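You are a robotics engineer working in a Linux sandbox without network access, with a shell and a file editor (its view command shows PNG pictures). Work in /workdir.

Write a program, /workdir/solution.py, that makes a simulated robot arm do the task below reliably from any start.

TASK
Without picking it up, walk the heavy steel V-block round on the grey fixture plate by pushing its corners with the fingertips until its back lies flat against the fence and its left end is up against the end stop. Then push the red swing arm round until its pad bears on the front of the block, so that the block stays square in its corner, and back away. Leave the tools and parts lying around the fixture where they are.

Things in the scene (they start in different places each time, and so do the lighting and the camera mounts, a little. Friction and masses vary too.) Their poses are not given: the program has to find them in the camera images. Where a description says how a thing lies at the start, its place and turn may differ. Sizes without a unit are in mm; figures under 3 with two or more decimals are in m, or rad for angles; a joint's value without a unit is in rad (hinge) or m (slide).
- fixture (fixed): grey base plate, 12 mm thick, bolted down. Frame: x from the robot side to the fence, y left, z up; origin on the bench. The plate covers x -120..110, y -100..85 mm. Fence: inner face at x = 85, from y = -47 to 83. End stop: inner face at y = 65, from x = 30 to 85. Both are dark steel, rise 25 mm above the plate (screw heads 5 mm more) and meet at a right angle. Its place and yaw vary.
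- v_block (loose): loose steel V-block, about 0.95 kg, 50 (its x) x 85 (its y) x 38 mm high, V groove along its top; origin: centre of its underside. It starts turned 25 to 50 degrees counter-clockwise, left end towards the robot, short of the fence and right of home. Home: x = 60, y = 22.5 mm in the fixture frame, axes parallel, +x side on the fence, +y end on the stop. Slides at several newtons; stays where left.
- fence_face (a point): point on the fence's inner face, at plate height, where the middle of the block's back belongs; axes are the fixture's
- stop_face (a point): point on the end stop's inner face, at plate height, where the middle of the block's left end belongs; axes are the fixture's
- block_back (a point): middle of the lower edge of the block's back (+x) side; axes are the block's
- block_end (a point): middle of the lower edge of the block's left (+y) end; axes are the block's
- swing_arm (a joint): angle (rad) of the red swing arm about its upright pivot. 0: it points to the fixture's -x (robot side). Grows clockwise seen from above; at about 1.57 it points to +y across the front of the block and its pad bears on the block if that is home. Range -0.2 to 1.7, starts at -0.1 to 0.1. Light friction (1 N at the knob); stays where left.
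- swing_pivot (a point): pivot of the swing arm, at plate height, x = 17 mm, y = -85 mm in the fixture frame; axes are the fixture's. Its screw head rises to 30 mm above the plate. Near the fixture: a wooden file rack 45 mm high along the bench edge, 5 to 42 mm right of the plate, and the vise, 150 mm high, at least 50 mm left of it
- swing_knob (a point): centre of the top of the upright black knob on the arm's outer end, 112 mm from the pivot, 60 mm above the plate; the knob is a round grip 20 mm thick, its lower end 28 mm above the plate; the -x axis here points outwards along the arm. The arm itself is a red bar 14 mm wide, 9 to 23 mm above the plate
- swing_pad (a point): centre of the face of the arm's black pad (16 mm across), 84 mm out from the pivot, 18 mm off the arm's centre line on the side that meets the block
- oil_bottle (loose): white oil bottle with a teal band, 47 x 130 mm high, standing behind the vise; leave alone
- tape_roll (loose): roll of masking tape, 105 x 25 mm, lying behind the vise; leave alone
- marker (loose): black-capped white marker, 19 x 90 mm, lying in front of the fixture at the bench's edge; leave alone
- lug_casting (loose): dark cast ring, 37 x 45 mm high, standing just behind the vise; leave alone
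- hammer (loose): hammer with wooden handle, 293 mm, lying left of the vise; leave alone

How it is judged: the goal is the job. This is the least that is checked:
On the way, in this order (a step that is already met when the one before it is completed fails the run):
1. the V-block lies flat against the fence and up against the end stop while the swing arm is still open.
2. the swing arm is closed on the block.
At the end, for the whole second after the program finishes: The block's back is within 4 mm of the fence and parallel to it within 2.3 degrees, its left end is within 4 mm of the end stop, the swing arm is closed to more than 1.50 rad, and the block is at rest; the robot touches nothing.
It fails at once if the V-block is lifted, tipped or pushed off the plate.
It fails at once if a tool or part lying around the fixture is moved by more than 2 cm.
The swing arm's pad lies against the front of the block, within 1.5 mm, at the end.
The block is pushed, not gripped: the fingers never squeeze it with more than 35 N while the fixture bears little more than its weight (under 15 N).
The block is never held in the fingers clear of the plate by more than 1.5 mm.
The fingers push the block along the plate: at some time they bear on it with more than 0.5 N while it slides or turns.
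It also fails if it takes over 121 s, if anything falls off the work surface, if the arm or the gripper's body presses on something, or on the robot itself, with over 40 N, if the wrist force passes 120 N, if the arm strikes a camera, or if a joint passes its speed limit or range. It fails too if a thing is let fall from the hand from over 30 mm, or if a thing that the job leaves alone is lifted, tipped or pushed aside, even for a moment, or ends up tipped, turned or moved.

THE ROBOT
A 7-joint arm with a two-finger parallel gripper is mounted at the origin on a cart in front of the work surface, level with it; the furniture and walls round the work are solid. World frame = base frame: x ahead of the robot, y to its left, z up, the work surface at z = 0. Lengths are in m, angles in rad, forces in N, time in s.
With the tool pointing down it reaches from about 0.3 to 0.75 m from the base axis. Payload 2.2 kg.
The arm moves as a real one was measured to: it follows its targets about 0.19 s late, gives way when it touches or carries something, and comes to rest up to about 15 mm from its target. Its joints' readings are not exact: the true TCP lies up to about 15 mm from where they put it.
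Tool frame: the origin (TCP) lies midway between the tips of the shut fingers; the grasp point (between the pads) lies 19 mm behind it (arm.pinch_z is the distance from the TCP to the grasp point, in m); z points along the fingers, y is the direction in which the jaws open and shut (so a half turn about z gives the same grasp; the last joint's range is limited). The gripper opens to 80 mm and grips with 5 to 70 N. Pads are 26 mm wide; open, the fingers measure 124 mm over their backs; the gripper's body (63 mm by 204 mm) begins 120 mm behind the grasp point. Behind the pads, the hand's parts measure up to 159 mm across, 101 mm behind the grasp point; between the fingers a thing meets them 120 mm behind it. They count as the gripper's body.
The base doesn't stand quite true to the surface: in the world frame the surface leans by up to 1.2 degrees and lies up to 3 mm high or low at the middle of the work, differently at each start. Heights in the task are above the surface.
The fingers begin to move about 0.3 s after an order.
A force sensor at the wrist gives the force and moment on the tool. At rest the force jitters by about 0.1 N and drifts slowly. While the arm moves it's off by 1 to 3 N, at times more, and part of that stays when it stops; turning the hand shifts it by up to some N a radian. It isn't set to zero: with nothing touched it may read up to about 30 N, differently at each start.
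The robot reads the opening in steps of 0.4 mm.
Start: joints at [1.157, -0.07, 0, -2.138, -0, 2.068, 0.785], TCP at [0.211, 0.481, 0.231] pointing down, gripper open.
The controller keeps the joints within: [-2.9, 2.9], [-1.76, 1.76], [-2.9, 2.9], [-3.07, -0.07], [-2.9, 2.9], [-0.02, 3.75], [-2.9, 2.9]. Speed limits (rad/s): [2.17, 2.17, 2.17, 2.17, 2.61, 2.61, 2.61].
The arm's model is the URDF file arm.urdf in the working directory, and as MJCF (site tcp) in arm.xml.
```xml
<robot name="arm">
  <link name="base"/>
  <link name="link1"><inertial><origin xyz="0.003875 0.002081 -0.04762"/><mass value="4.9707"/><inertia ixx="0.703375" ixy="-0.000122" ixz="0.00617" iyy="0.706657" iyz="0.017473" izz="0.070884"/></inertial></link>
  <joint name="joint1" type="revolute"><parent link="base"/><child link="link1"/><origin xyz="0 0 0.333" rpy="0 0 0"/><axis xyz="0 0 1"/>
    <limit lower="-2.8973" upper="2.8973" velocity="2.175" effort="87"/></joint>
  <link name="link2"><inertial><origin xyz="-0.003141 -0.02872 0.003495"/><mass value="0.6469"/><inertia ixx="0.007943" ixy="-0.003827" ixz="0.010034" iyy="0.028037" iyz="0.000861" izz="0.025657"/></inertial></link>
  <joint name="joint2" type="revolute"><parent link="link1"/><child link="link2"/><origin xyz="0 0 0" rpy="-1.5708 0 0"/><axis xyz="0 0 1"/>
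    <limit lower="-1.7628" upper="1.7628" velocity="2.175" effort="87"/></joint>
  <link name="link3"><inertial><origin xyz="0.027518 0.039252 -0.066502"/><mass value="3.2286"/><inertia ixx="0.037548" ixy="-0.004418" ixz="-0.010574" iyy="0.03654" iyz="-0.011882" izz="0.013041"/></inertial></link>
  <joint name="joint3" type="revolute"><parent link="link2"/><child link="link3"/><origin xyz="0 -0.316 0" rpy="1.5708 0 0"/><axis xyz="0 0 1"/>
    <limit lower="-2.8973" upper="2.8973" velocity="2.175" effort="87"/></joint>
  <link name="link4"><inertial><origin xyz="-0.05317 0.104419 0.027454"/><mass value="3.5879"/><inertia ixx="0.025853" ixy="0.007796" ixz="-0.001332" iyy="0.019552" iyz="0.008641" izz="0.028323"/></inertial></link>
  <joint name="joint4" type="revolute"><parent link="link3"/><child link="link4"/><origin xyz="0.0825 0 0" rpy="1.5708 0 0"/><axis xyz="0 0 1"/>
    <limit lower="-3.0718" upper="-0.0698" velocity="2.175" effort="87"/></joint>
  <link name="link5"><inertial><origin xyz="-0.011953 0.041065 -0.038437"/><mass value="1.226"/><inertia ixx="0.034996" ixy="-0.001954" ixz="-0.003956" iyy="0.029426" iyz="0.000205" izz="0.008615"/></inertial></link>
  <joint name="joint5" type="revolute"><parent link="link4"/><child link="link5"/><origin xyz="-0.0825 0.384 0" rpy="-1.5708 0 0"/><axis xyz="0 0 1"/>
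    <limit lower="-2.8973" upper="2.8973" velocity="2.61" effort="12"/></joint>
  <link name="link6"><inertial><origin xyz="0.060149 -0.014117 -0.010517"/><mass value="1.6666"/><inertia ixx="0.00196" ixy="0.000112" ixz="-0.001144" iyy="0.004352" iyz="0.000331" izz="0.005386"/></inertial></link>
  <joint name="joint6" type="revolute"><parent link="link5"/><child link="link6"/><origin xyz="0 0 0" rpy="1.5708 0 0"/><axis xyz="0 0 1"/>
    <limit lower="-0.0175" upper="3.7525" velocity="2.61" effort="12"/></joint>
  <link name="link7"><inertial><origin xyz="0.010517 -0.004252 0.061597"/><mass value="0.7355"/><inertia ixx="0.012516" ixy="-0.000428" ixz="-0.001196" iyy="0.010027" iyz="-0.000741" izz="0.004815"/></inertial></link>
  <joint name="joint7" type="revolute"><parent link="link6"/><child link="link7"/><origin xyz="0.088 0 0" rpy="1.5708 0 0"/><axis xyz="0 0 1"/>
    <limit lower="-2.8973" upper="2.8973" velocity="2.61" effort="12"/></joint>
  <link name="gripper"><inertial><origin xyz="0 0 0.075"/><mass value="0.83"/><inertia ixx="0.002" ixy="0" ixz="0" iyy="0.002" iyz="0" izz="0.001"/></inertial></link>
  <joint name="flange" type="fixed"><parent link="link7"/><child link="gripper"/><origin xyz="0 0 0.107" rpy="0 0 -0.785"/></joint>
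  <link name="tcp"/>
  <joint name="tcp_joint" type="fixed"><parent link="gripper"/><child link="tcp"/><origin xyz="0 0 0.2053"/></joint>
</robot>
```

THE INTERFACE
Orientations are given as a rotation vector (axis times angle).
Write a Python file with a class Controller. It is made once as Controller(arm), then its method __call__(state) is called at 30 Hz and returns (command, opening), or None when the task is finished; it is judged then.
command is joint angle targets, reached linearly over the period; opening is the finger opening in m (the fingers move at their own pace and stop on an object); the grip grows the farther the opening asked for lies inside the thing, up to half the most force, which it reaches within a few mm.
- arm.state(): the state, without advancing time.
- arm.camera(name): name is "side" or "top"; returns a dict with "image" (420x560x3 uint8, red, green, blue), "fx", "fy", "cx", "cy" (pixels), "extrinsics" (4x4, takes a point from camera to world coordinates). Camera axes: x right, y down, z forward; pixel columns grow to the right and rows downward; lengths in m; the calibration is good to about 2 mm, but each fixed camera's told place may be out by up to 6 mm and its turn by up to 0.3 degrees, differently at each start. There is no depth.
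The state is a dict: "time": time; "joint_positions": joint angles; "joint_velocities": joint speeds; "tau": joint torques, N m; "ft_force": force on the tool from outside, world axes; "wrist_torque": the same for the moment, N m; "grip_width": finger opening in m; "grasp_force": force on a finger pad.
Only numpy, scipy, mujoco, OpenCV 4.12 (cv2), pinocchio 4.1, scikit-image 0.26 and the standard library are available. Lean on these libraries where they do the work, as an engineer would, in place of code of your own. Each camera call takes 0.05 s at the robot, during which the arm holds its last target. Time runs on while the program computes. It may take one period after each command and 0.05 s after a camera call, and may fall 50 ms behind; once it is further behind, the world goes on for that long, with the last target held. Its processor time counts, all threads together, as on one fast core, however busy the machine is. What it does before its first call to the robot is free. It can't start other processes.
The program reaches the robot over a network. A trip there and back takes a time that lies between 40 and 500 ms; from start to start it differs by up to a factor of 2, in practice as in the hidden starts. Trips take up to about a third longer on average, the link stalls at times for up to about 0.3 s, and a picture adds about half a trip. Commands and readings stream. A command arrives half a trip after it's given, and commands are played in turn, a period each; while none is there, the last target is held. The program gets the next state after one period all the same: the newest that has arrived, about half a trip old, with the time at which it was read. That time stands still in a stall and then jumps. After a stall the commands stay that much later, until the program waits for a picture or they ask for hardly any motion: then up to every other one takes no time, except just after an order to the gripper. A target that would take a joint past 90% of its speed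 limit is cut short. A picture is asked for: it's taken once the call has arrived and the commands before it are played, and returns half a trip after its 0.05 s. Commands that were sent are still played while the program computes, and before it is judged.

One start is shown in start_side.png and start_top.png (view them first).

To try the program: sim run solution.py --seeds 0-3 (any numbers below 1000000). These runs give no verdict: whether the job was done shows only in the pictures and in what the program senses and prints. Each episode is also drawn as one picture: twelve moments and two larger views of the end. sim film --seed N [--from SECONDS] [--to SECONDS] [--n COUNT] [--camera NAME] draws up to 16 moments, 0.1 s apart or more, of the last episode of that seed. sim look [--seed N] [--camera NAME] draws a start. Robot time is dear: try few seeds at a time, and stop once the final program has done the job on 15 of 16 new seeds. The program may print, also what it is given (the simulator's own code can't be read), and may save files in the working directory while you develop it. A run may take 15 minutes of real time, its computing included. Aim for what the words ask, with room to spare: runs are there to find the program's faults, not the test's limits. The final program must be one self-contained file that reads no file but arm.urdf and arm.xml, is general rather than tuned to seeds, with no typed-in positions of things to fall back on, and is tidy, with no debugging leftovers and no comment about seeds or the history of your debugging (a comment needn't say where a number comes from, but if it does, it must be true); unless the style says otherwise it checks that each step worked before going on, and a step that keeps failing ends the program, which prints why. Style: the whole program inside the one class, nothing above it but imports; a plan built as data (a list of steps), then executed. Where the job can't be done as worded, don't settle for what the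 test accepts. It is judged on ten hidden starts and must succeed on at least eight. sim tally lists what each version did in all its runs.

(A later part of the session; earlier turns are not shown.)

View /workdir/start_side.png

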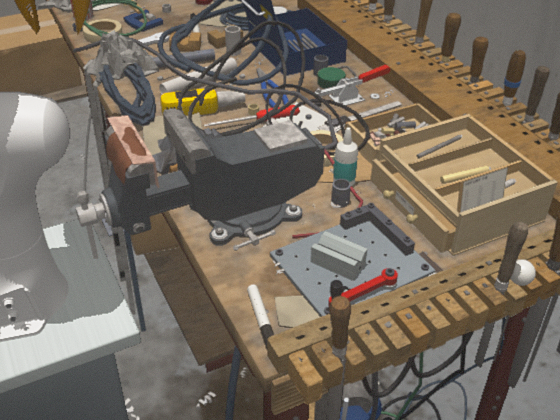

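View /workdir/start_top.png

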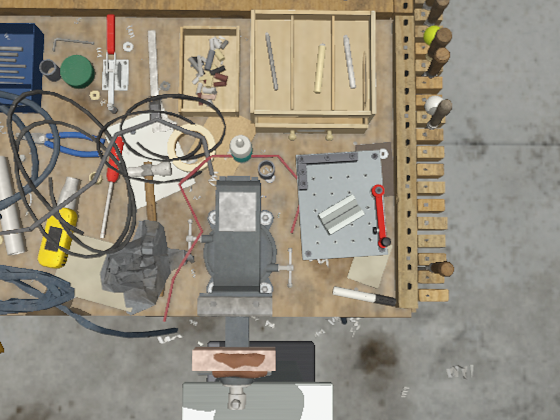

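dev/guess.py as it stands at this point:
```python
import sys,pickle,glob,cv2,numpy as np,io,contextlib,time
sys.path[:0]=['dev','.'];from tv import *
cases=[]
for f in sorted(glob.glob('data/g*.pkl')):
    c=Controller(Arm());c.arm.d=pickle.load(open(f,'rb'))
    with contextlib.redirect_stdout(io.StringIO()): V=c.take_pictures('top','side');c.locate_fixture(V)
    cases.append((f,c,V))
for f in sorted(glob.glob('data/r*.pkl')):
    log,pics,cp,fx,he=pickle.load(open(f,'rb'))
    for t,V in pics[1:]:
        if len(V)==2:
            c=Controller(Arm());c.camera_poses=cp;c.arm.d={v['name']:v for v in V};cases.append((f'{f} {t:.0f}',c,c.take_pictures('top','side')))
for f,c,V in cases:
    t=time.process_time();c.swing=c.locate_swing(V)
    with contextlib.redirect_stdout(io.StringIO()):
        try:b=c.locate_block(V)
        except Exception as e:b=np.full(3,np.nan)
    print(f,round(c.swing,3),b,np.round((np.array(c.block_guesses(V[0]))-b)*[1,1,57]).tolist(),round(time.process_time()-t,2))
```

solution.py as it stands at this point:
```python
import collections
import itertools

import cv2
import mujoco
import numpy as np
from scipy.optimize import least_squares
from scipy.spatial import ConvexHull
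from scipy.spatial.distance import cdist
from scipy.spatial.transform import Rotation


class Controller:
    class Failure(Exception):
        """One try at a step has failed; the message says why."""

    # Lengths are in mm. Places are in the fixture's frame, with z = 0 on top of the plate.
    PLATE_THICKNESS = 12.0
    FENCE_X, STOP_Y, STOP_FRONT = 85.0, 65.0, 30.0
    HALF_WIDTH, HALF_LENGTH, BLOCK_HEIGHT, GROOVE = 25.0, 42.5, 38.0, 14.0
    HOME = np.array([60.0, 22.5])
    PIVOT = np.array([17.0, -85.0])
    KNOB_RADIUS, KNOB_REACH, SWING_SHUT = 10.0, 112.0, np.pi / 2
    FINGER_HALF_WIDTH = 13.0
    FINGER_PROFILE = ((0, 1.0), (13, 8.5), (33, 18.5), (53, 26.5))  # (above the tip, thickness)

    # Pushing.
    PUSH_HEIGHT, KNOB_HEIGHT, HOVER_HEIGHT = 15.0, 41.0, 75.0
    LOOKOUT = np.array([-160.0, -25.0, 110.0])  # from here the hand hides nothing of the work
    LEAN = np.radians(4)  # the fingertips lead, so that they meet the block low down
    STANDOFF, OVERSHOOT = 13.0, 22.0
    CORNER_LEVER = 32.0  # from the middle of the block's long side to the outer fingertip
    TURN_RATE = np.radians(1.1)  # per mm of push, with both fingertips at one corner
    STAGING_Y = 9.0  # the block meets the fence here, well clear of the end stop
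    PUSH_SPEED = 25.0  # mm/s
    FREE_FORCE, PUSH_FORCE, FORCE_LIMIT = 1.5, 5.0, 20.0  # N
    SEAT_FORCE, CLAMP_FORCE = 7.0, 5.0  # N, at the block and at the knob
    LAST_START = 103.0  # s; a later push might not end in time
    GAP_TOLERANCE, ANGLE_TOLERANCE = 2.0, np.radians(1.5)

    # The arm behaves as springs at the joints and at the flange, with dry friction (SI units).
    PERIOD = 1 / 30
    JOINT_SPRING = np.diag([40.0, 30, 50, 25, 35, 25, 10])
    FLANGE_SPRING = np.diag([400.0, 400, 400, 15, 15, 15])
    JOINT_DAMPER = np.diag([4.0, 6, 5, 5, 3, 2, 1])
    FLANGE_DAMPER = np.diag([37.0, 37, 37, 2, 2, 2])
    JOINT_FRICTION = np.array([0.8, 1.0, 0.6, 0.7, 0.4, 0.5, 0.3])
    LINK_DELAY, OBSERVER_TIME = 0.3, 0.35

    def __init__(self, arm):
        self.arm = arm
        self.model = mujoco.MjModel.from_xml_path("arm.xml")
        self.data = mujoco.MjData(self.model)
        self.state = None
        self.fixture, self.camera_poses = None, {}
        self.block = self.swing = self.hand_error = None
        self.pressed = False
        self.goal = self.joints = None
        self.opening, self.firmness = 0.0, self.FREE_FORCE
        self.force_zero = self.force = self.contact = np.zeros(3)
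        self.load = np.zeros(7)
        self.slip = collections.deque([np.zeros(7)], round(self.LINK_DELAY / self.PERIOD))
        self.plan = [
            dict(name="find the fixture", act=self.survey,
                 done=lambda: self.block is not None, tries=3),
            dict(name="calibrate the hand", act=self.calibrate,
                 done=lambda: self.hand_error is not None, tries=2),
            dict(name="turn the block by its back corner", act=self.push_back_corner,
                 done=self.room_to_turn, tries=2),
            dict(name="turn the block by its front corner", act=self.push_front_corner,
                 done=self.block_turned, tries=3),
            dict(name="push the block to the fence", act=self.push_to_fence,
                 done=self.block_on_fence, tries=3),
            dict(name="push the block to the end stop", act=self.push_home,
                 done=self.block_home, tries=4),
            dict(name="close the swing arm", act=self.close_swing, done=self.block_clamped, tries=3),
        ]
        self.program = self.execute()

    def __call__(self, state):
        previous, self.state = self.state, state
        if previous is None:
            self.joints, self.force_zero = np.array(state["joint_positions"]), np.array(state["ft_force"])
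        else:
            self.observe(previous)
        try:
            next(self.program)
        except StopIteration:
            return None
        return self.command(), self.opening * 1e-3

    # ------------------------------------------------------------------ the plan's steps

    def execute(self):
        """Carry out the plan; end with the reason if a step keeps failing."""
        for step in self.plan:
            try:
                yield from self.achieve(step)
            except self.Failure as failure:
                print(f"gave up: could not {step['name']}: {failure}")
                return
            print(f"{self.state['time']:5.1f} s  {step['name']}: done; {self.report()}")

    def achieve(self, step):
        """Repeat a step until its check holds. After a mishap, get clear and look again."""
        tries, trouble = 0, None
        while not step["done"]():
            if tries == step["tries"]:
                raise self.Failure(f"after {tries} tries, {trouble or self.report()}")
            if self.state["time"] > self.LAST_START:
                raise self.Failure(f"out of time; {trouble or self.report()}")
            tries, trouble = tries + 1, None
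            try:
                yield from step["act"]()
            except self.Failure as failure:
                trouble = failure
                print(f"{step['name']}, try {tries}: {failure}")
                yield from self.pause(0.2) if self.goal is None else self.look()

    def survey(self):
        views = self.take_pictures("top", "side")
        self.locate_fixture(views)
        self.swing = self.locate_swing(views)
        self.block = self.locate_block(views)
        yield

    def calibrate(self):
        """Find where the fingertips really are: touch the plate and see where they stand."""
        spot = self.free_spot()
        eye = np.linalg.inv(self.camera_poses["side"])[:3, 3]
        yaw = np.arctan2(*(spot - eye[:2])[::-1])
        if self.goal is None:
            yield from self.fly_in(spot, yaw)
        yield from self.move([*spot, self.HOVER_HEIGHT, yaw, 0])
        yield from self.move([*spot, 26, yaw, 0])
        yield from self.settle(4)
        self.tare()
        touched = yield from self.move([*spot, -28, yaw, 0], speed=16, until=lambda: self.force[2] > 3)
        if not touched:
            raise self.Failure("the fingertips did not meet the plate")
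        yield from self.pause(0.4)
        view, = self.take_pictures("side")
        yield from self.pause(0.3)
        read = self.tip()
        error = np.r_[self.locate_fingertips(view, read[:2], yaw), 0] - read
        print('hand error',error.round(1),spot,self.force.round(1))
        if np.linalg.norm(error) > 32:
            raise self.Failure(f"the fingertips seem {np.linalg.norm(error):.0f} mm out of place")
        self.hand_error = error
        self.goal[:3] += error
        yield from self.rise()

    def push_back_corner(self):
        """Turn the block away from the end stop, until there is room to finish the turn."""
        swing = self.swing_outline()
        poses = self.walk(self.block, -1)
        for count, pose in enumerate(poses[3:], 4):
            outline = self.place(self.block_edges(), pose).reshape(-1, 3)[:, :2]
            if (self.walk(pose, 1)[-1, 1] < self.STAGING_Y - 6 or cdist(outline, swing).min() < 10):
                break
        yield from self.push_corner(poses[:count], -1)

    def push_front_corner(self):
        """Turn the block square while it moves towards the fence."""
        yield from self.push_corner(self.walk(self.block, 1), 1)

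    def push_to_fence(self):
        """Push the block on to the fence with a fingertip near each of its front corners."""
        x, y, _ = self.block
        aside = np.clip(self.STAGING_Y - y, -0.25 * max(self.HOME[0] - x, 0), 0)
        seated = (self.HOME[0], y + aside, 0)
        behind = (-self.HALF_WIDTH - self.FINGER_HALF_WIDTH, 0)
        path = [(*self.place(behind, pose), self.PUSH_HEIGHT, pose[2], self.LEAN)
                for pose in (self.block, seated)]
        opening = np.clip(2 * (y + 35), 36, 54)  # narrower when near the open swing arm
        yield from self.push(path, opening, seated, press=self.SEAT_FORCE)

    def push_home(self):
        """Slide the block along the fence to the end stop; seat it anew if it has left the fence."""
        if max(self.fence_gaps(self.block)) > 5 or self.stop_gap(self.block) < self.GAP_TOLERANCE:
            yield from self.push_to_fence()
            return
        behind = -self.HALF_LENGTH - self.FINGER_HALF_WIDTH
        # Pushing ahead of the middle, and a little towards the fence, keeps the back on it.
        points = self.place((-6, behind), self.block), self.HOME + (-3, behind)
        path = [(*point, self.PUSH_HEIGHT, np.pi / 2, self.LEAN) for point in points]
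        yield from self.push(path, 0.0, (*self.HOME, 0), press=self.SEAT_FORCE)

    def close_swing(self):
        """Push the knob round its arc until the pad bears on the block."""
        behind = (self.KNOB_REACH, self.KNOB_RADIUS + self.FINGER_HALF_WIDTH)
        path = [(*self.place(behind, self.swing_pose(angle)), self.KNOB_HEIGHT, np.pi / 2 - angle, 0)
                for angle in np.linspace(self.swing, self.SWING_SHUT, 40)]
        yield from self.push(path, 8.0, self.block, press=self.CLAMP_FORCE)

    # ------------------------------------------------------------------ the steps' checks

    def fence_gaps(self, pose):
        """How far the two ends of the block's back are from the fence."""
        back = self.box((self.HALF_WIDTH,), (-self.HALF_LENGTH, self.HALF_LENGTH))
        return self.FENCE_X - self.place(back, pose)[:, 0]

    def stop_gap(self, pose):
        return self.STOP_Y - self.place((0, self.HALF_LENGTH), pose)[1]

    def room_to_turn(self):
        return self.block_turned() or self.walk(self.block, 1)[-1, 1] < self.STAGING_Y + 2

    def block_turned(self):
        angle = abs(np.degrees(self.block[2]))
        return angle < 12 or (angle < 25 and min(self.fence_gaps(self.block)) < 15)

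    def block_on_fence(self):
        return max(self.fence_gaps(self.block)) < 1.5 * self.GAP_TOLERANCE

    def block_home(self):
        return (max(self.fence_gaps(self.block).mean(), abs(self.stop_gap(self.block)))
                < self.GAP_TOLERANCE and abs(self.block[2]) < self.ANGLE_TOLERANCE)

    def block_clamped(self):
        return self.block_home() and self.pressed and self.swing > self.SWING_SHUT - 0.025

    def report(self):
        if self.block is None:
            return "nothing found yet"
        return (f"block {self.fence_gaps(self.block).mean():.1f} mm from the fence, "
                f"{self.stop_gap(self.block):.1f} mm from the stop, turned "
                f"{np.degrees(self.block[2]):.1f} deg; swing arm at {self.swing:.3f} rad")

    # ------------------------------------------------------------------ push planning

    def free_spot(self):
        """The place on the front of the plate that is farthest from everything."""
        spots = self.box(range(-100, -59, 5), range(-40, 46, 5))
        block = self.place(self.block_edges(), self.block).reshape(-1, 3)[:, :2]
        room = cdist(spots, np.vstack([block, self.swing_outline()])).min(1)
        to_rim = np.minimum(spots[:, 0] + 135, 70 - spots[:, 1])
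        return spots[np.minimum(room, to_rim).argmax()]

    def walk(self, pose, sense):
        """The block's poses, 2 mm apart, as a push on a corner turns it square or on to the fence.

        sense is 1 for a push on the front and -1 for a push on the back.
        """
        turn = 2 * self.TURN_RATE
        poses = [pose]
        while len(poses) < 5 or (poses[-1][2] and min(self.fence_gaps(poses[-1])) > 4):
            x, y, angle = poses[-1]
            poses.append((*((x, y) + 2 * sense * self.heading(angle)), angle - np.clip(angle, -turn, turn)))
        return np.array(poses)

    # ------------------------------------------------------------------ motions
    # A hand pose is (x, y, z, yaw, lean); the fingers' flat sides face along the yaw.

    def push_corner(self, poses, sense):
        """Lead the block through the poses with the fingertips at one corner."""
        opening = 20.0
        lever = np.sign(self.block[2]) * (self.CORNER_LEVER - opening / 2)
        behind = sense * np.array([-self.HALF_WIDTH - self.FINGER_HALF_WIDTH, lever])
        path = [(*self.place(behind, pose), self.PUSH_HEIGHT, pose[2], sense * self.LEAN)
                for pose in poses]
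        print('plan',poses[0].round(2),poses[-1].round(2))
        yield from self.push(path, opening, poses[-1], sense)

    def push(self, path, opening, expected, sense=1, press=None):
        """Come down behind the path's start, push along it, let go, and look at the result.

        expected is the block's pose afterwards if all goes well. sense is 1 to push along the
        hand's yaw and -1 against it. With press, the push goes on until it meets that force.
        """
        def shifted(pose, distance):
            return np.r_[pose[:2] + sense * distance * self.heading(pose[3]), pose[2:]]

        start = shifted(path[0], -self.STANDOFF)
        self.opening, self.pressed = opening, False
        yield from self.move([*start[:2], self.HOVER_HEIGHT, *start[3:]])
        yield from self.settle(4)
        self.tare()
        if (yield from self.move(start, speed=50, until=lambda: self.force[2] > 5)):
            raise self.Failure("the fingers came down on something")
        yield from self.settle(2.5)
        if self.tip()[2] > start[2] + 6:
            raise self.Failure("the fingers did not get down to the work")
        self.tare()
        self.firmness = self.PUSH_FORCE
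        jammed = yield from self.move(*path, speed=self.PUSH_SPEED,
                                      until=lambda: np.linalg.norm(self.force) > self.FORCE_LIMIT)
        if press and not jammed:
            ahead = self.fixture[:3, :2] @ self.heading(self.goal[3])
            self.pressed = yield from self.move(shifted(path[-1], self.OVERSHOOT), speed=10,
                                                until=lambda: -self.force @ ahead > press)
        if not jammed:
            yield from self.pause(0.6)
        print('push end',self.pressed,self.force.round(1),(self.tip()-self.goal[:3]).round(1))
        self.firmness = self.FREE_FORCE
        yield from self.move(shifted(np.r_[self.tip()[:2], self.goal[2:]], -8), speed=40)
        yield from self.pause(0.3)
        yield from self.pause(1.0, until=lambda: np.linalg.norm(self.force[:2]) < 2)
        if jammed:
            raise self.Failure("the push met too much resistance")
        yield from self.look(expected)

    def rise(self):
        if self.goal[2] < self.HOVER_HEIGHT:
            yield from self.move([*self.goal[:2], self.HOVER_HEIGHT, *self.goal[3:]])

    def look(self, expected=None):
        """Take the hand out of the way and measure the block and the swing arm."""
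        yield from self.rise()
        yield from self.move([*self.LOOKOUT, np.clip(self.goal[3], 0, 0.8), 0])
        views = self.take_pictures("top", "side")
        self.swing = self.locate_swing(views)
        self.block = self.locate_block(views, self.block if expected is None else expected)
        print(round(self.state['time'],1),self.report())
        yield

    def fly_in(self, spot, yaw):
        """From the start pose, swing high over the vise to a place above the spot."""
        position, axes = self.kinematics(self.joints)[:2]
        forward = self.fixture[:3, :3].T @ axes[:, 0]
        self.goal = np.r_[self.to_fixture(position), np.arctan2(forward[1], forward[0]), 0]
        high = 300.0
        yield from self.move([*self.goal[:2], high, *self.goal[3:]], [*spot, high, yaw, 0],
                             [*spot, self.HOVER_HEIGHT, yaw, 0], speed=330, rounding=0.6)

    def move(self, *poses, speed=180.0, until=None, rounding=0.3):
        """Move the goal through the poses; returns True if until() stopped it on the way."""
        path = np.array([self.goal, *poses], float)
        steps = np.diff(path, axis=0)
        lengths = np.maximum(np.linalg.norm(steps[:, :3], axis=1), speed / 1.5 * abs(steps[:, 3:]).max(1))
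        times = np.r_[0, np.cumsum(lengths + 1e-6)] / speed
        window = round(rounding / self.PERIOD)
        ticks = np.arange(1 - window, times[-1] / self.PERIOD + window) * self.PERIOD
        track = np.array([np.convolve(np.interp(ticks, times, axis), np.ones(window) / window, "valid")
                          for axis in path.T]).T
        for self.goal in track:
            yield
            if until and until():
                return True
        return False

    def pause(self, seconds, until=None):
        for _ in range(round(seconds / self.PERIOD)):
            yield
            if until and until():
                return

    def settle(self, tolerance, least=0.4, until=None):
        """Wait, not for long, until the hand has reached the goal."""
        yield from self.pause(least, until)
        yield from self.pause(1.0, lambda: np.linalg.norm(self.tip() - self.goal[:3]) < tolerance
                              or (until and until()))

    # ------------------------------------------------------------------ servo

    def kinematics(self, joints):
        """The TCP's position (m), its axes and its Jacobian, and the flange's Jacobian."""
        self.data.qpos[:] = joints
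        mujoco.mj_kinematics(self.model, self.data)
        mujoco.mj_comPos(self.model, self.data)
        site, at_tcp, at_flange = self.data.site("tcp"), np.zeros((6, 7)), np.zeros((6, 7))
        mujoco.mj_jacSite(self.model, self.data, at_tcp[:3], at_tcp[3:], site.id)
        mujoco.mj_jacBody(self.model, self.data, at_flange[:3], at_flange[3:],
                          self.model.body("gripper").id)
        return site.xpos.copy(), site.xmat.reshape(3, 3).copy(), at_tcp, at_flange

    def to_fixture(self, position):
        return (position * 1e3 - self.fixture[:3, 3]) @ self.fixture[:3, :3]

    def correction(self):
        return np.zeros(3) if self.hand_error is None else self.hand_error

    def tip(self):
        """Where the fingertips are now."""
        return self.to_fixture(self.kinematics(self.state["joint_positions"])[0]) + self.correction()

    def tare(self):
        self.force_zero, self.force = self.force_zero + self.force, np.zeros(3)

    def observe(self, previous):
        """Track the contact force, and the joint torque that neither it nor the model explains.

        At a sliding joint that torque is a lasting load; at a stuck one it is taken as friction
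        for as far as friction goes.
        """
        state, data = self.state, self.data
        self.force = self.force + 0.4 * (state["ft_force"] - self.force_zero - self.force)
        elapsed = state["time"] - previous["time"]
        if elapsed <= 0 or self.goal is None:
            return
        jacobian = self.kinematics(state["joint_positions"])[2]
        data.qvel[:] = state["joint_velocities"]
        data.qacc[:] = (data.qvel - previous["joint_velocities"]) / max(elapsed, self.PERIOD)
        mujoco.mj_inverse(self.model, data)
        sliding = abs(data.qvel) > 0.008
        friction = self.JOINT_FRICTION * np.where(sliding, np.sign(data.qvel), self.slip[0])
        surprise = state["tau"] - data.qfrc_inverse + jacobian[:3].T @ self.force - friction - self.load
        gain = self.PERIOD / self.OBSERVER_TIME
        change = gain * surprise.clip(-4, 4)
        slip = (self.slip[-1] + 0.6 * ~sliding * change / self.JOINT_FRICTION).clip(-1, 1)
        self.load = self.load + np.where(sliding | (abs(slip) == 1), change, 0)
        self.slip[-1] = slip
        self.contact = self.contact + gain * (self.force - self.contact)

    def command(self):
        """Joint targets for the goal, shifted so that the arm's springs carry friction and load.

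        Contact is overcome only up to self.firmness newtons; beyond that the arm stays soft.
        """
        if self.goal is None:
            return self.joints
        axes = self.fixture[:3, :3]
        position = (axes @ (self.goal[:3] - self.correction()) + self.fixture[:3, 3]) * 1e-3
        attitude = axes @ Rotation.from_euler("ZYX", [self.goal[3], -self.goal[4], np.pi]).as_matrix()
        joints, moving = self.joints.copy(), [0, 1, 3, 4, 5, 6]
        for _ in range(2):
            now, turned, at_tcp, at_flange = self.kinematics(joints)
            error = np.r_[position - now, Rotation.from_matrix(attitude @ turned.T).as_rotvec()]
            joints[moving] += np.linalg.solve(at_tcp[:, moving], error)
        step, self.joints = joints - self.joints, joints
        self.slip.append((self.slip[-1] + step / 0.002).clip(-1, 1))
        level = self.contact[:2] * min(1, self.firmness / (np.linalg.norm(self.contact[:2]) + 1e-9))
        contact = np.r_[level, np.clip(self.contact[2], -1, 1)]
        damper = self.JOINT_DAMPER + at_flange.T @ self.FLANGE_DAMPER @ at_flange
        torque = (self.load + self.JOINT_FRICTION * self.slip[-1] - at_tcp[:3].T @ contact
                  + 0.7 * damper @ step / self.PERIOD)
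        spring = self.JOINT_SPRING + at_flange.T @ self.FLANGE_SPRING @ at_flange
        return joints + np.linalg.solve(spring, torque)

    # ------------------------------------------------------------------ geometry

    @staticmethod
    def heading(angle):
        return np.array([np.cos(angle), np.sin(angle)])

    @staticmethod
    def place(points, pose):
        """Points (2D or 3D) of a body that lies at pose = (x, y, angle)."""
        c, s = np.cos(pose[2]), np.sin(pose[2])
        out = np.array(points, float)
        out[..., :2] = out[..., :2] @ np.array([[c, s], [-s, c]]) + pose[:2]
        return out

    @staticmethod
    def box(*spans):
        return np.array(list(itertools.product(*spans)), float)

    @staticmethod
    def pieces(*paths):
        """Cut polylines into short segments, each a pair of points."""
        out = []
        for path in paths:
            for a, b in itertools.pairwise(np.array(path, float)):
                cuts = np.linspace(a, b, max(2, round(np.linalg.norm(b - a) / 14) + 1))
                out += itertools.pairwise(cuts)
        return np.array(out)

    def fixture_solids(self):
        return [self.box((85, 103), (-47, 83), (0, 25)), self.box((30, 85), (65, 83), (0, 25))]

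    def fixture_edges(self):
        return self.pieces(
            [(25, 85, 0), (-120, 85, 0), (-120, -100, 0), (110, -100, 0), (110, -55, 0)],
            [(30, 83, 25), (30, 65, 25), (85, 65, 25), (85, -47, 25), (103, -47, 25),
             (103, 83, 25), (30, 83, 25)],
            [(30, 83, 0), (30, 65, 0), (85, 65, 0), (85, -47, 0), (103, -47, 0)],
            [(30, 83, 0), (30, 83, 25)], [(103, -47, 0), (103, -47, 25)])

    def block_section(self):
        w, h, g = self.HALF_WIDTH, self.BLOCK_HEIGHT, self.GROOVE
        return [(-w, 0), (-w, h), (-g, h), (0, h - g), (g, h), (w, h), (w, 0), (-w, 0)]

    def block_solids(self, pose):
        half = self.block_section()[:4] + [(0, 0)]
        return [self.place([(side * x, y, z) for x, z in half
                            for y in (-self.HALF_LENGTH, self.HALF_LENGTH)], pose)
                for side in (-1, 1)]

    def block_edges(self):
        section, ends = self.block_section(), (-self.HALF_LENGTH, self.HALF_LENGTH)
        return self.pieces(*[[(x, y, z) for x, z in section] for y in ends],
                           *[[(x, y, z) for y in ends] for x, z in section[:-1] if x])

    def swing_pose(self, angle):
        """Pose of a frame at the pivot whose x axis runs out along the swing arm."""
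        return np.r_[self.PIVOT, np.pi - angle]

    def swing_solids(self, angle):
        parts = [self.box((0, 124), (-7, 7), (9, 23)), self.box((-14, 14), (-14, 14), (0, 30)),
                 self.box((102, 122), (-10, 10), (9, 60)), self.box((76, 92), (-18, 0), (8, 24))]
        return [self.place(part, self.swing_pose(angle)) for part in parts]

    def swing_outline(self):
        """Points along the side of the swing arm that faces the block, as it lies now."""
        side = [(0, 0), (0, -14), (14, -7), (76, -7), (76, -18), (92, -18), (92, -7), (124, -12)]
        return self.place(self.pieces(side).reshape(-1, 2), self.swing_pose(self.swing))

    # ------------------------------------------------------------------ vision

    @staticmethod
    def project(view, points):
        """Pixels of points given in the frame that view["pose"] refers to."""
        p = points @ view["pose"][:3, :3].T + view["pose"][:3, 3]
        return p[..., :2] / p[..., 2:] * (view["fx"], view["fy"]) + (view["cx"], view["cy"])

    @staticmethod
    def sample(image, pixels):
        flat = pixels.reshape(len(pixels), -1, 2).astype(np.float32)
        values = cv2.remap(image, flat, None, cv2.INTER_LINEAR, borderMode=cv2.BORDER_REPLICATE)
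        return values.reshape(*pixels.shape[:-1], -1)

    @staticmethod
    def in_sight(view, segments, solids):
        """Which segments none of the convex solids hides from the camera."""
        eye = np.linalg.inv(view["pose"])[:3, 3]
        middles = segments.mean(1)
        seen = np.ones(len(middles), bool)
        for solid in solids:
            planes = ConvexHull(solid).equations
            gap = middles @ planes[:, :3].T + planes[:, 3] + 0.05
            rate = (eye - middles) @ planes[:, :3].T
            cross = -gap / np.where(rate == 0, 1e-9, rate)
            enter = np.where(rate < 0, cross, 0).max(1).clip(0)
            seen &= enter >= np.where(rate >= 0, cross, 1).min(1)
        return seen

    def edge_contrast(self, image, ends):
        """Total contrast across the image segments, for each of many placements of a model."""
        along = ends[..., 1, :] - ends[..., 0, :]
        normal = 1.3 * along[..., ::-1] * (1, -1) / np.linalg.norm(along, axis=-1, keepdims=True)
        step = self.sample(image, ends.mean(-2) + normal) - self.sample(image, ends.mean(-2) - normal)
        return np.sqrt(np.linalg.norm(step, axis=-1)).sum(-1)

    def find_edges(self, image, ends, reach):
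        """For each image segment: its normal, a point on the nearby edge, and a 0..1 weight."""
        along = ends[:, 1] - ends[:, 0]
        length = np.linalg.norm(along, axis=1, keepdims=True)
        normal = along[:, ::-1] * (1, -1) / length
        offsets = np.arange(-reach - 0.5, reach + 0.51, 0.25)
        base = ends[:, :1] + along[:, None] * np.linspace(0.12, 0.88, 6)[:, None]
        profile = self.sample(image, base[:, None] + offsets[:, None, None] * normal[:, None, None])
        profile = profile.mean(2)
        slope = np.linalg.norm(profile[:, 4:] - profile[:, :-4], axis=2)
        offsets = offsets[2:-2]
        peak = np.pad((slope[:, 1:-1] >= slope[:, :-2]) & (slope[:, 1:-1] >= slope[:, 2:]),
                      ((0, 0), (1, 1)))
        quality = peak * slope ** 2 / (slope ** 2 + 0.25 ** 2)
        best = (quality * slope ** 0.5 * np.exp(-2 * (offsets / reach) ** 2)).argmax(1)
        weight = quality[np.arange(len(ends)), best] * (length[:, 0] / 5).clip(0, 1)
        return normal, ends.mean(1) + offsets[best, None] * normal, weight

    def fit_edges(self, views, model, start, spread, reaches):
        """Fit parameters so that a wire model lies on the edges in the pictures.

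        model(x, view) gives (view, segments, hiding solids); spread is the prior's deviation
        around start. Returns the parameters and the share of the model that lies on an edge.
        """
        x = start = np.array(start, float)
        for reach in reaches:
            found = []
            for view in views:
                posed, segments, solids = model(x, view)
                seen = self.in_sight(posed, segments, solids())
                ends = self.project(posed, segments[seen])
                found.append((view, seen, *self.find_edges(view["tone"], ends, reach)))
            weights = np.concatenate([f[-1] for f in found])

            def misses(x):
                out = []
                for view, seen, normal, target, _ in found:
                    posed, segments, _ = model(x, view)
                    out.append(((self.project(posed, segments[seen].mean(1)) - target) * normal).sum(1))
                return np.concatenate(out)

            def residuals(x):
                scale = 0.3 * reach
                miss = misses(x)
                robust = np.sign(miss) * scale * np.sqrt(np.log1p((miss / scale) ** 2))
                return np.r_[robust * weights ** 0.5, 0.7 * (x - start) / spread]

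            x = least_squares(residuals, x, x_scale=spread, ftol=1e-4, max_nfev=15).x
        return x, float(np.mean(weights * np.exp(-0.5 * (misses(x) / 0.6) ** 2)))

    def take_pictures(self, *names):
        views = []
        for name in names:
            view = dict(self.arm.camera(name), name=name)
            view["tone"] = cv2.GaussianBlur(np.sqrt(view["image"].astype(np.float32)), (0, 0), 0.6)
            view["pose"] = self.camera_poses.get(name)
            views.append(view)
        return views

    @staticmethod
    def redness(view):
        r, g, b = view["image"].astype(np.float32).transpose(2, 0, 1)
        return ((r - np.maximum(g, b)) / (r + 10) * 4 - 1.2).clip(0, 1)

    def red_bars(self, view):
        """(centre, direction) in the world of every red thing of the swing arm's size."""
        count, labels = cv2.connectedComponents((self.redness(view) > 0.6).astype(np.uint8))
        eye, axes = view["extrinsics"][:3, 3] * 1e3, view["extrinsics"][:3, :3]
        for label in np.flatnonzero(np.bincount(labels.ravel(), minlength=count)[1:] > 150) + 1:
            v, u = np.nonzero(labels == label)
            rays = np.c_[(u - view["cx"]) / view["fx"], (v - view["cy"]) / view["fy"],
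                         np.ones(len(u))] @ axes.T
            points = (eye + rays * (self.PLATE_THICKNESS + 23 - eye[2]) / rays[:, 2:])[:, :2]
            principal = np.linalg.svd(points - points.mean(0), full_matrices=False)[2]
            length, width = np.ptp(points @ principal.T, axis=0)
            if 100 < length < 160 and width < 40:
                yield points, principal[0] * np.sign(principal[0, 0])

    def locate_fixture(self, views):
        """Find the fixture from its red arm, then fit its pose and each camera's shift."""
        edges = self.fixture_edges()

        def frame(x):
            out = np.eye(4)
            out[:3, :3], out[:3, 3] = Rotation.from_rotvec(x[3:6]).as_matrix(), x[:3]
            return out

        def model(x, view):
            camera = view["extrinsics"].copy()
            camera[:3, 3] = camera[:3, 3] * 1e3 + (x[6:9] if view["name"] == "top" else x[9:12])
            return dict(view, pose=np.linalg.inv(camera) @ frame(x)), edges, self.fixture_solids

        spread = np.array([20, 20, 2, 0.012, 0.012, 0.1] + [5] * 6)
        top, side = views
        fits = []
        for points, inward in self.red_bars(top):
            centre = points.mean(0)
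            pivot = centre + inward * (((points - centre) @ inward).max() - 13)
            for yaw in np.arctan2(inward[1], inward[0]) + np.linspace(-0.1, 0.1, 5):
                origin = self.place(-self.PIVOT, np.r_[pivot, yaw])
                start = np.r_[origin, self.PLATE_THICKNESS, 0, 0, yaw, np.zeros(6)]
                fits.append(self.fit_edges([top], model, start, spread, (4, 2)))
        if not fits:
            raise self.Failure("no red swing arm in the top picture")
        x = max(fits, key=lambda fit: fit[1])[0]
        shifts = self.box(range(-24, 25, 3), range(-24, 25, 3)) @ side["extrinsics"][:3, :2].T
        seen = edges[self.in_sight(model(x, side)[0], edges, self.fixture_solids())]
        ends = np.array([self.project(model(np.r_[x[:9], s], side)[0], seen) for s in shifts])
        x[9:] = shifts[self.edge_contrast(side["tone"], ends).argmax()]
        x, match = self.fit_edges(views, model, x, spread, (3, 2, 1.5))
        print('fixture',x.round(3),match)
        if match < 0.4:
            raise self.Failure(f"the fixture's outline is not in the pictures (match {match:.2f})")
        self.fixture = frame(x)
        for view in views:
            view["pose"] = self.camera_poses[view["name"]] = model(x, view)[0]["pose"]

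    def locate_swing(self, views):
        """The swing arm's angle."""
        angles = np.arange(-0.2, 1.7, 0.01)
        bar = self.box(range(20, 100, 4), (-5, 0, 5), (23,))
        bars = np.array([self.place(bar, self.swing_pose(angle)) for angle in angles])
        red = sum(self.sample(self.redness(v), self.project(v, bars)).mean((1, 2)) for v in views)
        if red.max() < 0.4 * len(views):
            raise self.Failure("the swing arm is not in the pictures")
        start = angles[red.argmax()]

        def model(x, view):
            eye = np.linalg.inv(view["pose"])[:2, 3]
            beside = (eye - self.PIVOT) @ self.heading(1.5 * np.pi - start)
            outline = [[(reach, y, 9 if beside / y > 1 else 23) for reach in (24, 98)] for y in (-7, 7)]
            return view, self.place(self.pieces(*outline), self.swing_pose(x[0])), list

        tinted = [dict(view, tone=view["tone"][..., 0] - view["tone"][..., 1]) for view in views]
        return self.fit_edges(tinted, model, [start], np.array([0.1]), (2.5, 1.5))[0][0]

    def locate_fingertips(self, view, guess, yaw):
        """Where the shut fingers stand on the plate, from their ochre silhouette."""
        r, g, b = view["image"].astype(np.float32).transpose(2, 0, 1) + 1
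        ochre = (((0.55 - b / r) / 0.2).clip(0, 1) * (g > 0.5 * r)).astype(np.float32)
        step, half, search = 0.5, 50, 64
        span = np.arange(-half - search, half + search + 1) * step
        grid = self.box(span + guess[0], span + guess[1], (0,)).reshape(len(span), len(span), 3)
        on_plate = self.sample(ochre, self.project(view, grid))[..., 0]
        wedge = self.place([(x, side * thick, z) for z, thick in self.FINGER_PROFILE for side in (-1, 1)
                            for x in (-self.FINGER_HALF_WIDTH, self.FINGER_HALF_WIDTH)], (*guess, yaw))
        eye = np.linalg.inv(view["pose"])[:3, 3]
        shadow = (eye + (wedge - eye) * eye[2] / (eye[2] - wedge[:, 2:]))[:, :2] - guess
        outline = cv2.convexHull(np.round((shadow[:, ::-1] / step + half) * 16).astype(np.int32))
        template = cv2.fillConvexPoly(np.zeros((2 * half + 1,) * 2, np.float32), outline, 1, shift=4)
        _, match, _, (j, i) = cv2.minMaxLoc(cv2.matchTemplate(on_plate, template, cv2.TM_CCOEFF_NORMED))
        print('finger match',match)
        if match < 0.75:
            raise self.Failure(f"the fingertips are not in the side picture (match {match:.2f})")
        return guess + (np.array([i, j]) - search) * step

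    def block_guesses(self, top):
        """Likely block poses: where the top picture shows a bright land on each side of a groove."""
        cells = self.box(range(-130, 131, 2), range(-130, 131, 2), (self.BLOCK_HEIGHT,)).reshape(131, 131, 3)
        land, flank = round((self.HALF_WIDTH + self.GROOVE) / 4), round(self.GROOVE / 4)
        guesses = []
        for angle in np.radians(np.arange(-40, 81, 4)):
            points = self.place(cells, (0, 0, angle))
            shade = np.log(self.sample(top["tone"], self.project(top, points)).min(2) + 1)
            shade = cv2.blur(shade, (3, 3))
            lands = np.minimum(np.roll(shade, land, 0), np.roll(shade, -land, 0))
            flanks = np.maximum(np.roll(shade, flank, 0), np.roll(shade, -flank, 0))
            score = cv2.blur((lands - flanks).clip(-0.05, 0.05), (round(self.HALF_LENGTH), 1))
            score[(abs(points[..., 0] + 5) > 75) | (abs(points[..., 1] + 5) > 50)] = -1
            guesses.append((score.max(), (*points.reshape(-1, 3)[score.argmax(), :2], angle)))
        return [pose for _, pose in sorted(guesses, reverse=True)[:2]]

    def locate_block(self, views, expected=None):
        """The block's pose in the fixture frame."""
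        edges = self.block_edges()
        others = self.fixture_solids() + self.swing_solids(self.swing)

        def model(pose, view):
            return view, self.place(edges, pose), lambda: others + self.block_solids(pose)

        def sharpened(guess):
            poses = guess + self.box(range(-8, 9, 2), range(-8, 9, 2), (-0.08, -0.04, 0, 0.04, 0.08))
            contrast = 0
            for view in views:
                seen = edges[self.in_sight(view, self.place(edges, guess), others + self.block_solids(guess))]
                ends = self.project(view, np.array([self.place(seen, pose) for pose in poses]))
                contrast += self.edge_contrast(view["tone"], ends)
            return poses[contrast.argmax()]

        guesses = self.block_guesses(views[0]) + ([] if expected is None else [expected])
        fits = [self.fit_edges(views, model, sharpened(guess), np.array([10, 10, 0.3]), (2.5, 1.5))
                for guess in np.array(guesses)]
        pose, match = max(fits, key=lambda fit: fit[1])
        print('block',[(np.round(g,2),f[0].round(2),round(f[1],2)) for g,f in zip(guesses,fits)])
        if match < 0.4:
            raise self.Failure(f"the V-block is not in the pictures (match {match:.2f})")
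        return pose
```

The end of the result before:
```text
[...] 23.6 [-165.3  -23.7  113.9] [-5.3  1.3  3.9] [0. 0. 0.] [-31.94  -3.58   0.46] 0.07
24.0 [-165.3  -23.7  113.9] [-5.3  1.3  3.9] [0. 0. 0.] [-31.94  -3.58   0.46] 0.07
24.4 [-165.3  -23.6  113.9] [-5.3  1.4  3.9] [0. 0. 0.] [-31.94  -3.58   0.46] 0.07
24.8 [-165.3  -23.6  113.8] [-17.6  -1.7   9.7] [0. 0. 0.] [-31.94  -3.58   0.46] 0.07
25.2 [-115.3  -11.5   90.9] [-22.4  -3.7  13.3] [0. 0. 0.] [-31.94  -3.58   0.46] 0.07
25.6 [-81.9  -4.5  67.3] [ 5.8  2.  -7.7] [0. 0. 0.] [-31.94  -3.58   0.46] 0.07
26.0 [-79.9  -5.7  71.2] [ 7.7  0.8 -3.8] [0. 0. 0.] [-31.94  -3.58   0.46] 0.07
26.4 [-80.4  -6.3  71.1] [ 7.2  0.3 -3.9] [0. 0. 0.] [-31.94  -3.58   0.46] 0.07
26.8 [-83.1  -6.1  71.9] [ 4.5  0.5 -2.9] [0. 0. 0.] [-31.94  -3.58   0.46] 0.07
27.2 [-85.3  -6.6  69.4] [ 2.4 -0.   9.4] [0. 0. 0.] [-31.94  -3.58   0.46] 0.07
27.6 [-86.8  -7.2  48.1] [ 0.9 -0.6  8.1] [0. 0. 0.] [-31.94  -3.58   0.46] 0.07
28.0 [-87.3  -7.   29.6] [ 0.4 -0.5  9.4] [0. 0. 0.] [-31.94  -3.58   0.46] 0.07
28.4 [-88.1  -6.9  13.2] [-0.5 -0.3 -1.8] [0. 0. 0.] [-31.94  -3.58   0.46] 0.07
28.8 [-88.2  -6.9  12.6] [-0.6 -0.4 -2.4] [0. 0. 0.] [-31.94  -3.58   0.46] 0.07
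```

```bash
cd /workdir; python - <<'E'
s=open('solution.py').read()
def rep(a,b):
    global s
    assert a in s,a
    s=s.replace(a,b)
rep('''            score = cv2.blur((lands - flanks).clip(-0.05, 0.05), (round(self.HALF_LENGTH), 1))
''','''            brighter = np.where(lands - flanks < 0.25, lands - flanks, -1).clip(-0.03, 0.03)
            score = cv2.blur(brighter, (round(self.HALF_LENGTH), 1))
''')
rep('''        return [pose for _, pose in sorted(guesses, reverse=True)[:2]]
''','''        distinct = []
        for _, pose in sorted(guesses, reverse=True):
            if all(np.hypot(*np.subtract(pose, other)[:2]) > 12 for other in distinct):
                distinct.append(pose)
        return distinct[:3]
''')
rep('''        opening = np.clip(2 * (y + 35), 36, 54)  # narrower when near the open swing arm
''','''        heel = behind[0] - self.FINGER_HALF_WIDTH - self.STANDOFF
        for opening in (54, 46, 38, 30):  # as wide as the open swing arm leaves room for
            finger = self.place(self.box((heel, -self.HALF_WIDTH), (-opening / 2,)), self.block)
            if cdist(finger, self.swing_outline()).min() > 20:
                break
''')
rep("15.0, 41.0, 75.0","15.0, 42.0, 78.0")
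rep("yield from self.move([*spot, 26, yaw, 0])","yield from self.move([*spot, 26, yaw, 0], speed=80)")
open('solution.py','w').write(s)
E
export OMP_NUM_THREADS=1; python dev/guess.py;python dev/mock.py 0 120 | awk '!/ OK /||/pad|bar|rack/{print} /OK/{n++} END{print n}'
```

```text
data/g0_953.pkl 0.052 [-13.243   3.456   0.751] [[-2.0, -2.0, 1.0], [12.0, -16.0, -11.0], [-12.0, 9.0, 13.0]] 0.36
data/g1_952.pkl -0.016 [-8.241 -3.588  0.557] [[0.0, 1.0, 0.0], [11.0, -12.0, 8.0], [-6.0, 17.0, -8.0]] 0.36
data/g2_951.pkl 0.097 [-26.5    -9.386   0.531] [[-1.0, -3.0, -2.0], [-11.0, 25.0, -10.0], [-8.0, 10.0, 10.0]] 0.36
data/g3_949.pkl 0.083 [-6.691 -7.603  0.696] [[2.0, 4.0, 0.0], [13.0, -12.0, 8.0], [31.0, -29.0, 12.0]] 0.37
data/g4_988.pkl 0.041 [-14.028  -4.298   0.846] [[-3.0, -2.0, -0.0], [7.0, -9.0, -8.0], [-22.0, 14.0, 11.0]] 0.35
data/g5_991.pkl 0.023 [-5.681 -3.361  0.585] [[1.0, 0.0, -1.0], [-5.0, 14.0, -9.0], [17.0, -19.0, 10.0]] 0.36
data/g6_985.pkl 0.042 [-28.975  -6.298   0.85 ] [[-3.0, 0.0, -1.0], [-20.0, 14.0, 11.0], [33.0, -22.0, 15.0]] 0.34
data/g7_994.pkl 0.081 [-15.931 -16.754   0.824] [[-1.0, -3.0, 1.0], [-18.0, 13.0, 9.0], [-29.0, 19.0, 13.0]] 0.34
data/g8_1018.pkl 0.058 [-13.619   2.015   0.536] [[-1.0, -1.0, -3.0], [14.0, -18.0, 9.0], [19.0, -56.0, -27.0]] 0.35
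data/g9_1017.pkl -0.074 [-9.136 -9.471  0.601] [[-1.0, -1.0, -2.0], [-16.0, 18.0, 10.0], [-26.0, 27.0, 14.0]] 0.34
data/r4985_1516.pkl 22 0.051 [-30.271  -5.173   0.389] [[1.0, -1.0, -2.0], [-6.0, 11.0, 10.0], [4.0, -15.0, -10.0]] 0.34
data/r4985_1516.pkl 34 0.052 [-6.931 -0.13  -0.089] [[1.0, 2.0, 5.0], [0.0, -18.0, 9.0], [-0.0, 37.0, 13.0]] 0.35
data/r4985_1516.pkl 49 0.052 [59.273  2.997 -0.023] [[-1.0, -1.0, 1.0], [-1.0, -21.0, -7.0], [-139.0, -53.0, 21.0]] 0.34
data/r4985_1516.pkl 62 0.046 [59.923 22.401 -0.008] [[0.0, 2.0, 0.0], [-139.0, -62.0, 40.0], [-1.0, -21.0, -7.0]] 0.34
data/r4985_1516.pkl 80 1.568 [59.846 22.437 -0.012] [[0.0, 2.0, 1.0], [-45.0, -44.0, -3.0], [-40.0, -8.0, -11.0]] 0.34
data/r5103_1393.pkl 20 -0.022 [27.207  6.292 -0.094] [[1.0, -4.0, -3.0], [4.0, 14.0, -7.0], [2.0, -18.0, 9.0]] 0.35
data/r5103_1393.pkl 33 -0.018 [59.048  5.18  -0.023] [[-1.0, -1.0, 1.0], [2.0, 25.0, -7.0], [-18.0, -52.0, -31.0]] 0.35
data/r5103_1393.pkl 47 -0.014 [59.878 23.129  0.003] [[0.0, 1.0, -0.0], [-2.0, 13.0, 8.0], [-2.0, -27.0, -8.0]] 0.34
data/r5103_1393.pkl 65 1.562 [59.886 23.02   0.   ] [[0.0, 1.0, -0.0], [-40.0, 2.0, -8.0], [-2.0, 13.0, 8.0]] 0.33
49 OK t=88 gaps [-0.01 -0.01] -0.0 sw 1.571 peak 19.4 tilt 0.1 v 1.3 looks 4 ['', 'pad', 'blk', 'knob'] c 1.6 mu 0.23 0.74 b [-13.6  -19.65   0.78]
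120
```

```bash
cd /workdir; export OMP_NUM_THREADS=1; python dev/mock.py 49 | sed -n '1,22p;48,105p'
```

```text
49 OK t=88 gaps [-0.01 -0.01] -0.0 sw 1.571 peak 19.4 tilt 0.1 v 1.3 looks 4 ['', 'pad', 'blk', 'knob'] c 1.6 mu 0.23 0.74 b [-13.6  -19.65   0.78]
  1.7 s  find the fixture: done; block 80.6 mm from the fence, 55.0 mm from the stop, turned 44.7 deg; swing arm at 0.099 rad
hand error [ 4.1 -7.3  6.7] [-90.  25.] [-4.1  1.4  9.6]
 11.5 s  calibrate the hand: done; block 80.6 mm from the fence, 55.0 mm from the stop, turned 44.7 deg; swing arm at 0.099 rad
 11.5 s  turn the block by its back corner: done; block 80.6 mm from the fence, 55.0 mm from the stop, turned 44.7 deg; swing arm at 0.099 rad
plan [-13.32 -20.17   0.78] [24.39 -4.39  0.  ]
turn the block by its front corner, try 1: the fingers did not get down to the work
18.1 block 80.7 mm from the fence, 54.3 mm from the stop, turned 44.5 deg; swing arm at 0.101 rad
plan [-13.56 -19.65   0.78] [24.21 -4.01  0.  ]
turn the block by its front corner, try 2: the fingers did not get down to the work
26.7 block 80.2 mm from the fence, 53.7 mm from the stop, turned 44.1 deg; swing arm at 0.109 rad
plan [-13.19 -19.2    0.77] [24.68 -3.81  0.  ]
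push end False [-1.5  1.   0.2] [-0.1  1.2 -0.3]
39.5 block 35.8 mm from the fence, 27.4 mm from the stop, turned -0.5 deg; swing arm at 0.072 rad
 41.4 s  turn the block by its front corner: done; block 35.8 mm from the fence, 27.4 mm from the stop, turned -0.5 deg; swing arm at 0.072 rad
push end True [-9.6 -1.   3.5] [-10.6  -1.4   0.5]
53.1 block 0.3 mm from the fence, 30.2 mm from the stop, turned -0.9 deg; swing arm at 0.070 rad
 54.9 s  push the block to the fence: done; block 0.3 mm from the fence, 30.2 mm from the stop, turned -0.9 deg; swing arm at 0.070 rad
push end True [ -1.6 -10.2   0.9] [  0.1 -11.6   1. ]
67.5 block 0.1 mm from the fence, -0.4 mm from the stop, turned 0.4 deg; swing arm at 0.075 rad
 69.4 s  push the block to the end stop: done; block 0.1 mm from the fence, -0.4 mm from the stop, turned 0.4 deg; swing arm at 0.075 rad
push end True [-8.9 -0.5  3. ] [-10.2  -0.9   0.3]
10.8 [-86.   16.2   0. ] [ 4.  -8.8 12.9] [-4.1  1.4  9. ] [-13.6  -19.65   0.78] 0.1
11.2 [-85.7  16.2   1. ] [  0.2  -1.6 -28.7] [0. 0. 0.] [-13.6  -19.65   0.78] 0.1
11.6 [-83.2  15.6  64.3] [  2.7  -2.1 -13.6] [0. 0. 0.] [-13.6  -19.65   0.78] 0.1
12.0 [-83.2  13.7  85.5] [-9.5 29.9  7.5] [0. 0. 0.] [-13.6  -19.65   0.78] 0.1
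12.4 [-67.8 -46.   77.2] [-2.7 -5.6 -0.8] [0. 0. 0.] [-13.6  -19.65   0.78] 0.1
12.8 [-65.1 -48.   75.8] [-0.  -7.6 -2.2] [0. 0. 0.] [-13.6  -19.65   0.78] 0.1
13.2 [-65.  -47.8  75.9] [ 0.1 -7.4 -2.1] [0. 0. 0.] [-13.6  -19.65   0.78] 0.1
13.6 [-64.2 -45.9  75.8] [ 0.9 -5.5 -2.2] [0. 0. 0.] [-13.6  -19.65   0.78] 0.1
14.0 [-63.4 -44.2  75.9] [ 1.6 -3.8  4.5] [0. 0. 0.] [-13.6  -19.65   0.78] 0.1
14.4 [-65.9 -41.5  63. ] [-0.9 -1.1 11.7] [0. 0. 0.] [-13.6  -19.65   0.78] 0.1
14.8 [-65.9 -41.6  41.6] [-0.9 -1.2 10.2] [0. 0. 0.] [-13.6  -19.65   0.78] 0.1
15.2 [-65.9 -42.1  22.3] [-0.9 -1.7  6.8] [-5.8  1.6 18.3] [-13.6  -19.65   0.78] 0.1
15.6 [-65.9 -41.9  22.4] [-0.8 -1.5  7.4] [-4.7  1.2 11.7] [-13.6  -19.65   0.78] 0.1
16.0 [-65.9 -41.8  22.5] [-0.8 -1.4  7.5] [-4.9  1.6 10. ] [-13.6  -19.65   0.78] 0.1
16.4 [-65.9 -41.8  22.6] [-0.8 -1.4  7.6] [-3.8  1.6  6.9] [-13.6  -19.65   0.78] 0.1
16.8 [-65.9 -41.8  22.6] [-0.8 -1.4  3.6] [-3.6  1.6  6.4] [-13.6  -19.65   0.78] 0.1
17.2 [-66.  -42.6  38. ] [ -1.   -2.2 -34.7] [0. 0. 0.] [-13.6  -19.65   0.78] 0.1
17.6 [-62.7 -44.2  88.2] [19.9 -6.7  4.3] [0. 0. 0.] [-13.6  -19.65   0.78] 0.1
18.0 [-113.1  -35.2   89.3] [ 34.2  -8.1 -16.4] [0. 0. 0.] [-13.6  -19.65   0.78] 0.1
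18.4 [-163.6  -24.4  114.2] [-3.6  0.6  4.2] [0. 0. 0.] [-13.6  -19.65   0.78] 0.1
18.8 [-164.5  -24.   114.9] [-4.5  1.   4.9] [0. 0. 0.] [-13.6  -19.65   0.78] 0.1
19.2 [-164.5  -24.   114.9] [-4.5  1.   4.9] [0. 0. 0.] [-13.6  -19.65   0.78] 0.1
19.6 [-164.5  -24.   114.9] [-4.5  1.   4.9] [0. 0. 0.] [-13.6  -19.65   0.78] 0.1
20.0 [-164.5  -24.   114.9] [-4.5  1.   4.9] [0. 0. 0.] [-13.6  -19.65   0.78] 0.1
20.4 [-158.6  -25.8  113.3] [-32.4   4.5  14.7] [0. 0. 0.] [-13.6  -19.65   0.78] 0.1
20.8 [-92.8 -35.2  88. ] [-24.    3.9   8.9] [0. 0. 0.] [-13.6  -19.65   0.78] 0.1
21.2 [-62.  -42.6  72.5] [ 3.4 -2.9 -5.5] [0. 0. 0.] [-13.6  -19.65   0.78] 0.1
21.6 [-62.  -42.6  72.5] [ 3.4 -2.9 -5.5] [0. 0. 0.] [-13.6  -19.65   0.78] 0.1
22.0 [-60.5 -43.5  75.7] [ 4.9 -3.8 -2.3] [0. 0. 0.] [-13.6  -19.65   0.78] 0.1
22.4 [-60.  -43.9  78.1] [ 5.4 -4.2  0.6] [0. 0. 0.] [-13.6  -19.65   0.78] 0.1
22.8 [-65.4 -41.8  73. ] [-0.  -2.1 11.7] [0. 0. 0.] [-13.6  -19.65   0.78] 0.1
23.2 [-66.9 -41.5  52.6] [-1.6 -1.8 11.2] [0. 0. 0.] [-13.6  -19.65   0.78] 0.1
23.6 [-66.5 -41.9  31.9] [-1.1 -2.2 10.5] [0. 0. 0.] [-13.6  -19.65   0.78] 0.1
24.0 [-66.4 -41.9  22.4] [-1.  -2.2  7.4] [-4.4  1.5 11.7] [-13.6  -19.65   0.78] 0.1
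24.4 [-66.4 -41.9  22.4] [-1.  -2.2  7.4] [-5.3  2.  11.8] [-13.6  -19.65   0.78] 0.1
24.8 [-66.4 -41.8  22.5] [-1.  -2.1  7.5] [-4.4  1.6  8.5] [-13.6  -19.65   0.78] 0.1
25.2 [-66.4 -41.8  22.6] [-1.  -2.1  7.6] [-3.8  1.2  6.6] [-13.6  -19.65   0.78] 0.1
25.6 [-66.2 -41.9  23.1] [ -0.8  -2.2 -21.9] [0. 0. 0.] [-13.6  -19.65   0.78] 0.11
26.0 [-63.7 -43.   74.3] [ 2.3 -3.4 -3.9] [0. 0. 0.] [-13.6  -19.65   0.78] 0.11
26.4 [-78.9 -40.5  83.1] [ 37.1  -8.7 -12. ] [0. 0. 0.] [-13.6  -19.65   0.78] 0.11
26.8 [-148.   -28.1  104.6] [12.  -3.1 -5.4] [0. 0. 0.] [-13.6  -19.65   0.78] 0.11
27.2 [-164.4  -24.   114.9] [-4.4  1.   4.9] [0. 0. 0.] [-13.6  -19.65   0.78] 0.11
27.6 [-164.4  -24.   114.9] [-4.4  1.   4.9] [0. 0. 0.] [-13.6  -19.65   0.78] 0.11
28.0 [-164.4  -24.   114.9] [-4.4  1.   4.9] [0. 0. 0.] [-13.6  -19.65   0.78] 0.11
28.4 [-164.4  -24.   114.9] [-4.4  1.   4.9] [0. 0. 0.] [-13.6  -19.65   0.78] 0.11
28.8 [-164.4  -24.   114.9] [-10.7   1.9   7. ] [0. 0. 0.] [-13.6  -19.65   0.78] 0.11
29.2 [-129.3  -29.2  104.1] [-36.9   5.8  16.9] [0. 0. 0.] [-13.6  -19.65   0.78] 0.11
29.6 [-66.6 -40.4  75. ] [-1.5 -1.5 -3. ] [0. 0. 0.] [-13.6  -19.65   0.78] 0.11
30.0 [-61.7 -41.9  72.5] [ 3.4 -3.  -5.5] [0. 0. 0.] [-13.6  -19.65   0.78] 0.11
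30.4 [-61.3 -42.2  73.4] [ 3.8 -3.3 -4.6] [0. 0. 0.] [-13.6  -19.65   0.78] 0.11
30.8 [-59.3 -43.1  77.7] [ 5.9 -4.2 -0.3] [0. 0. 0.] [-13.6  -19.65   0.78] 0.11
31.2 [-61.2 -42.2  77. ] [ 3.9 -3.3  5.7] [0. 0. 0.] [-13.6  -19.65   0.78] 0.11
31.6 [-66.7 -40.5  63.6] [-1.6 -1.6 12.3] [0. 0. 0.] [-13.6  -19.65   0.78] 0.11
32.0 [-66.4 -40.8  42.1] [-1.3 -1.9 10.7] [0. 0. 0.] [-13.6  -19.65   0.78] 0.11
32.4 [-66.3 -41.2  22.2] [-1.2 -2.3  6.7] [-0.3  1.5  2.6] [-13.6  -19.65   0.78] 0.1
32.8 [-66.2 -40.3  14.8] [-1.1 -1.4 -0.2] [-0.   0.2  0.3] [-13.6  -19.65   0.78] 0.07
33.2 [-66.2 -40.3  14.8] [-3.4 -3.7 -0.2] [-0.2  0.3  0.5] [-13.6  -19.65   0.78] 0.07
33.6 [-60.3 -36.3  14.8] [-4.3 -6.9 -0.2] [0. 0. 0.] [-13.6  -19.65   0.78] 0.07
```

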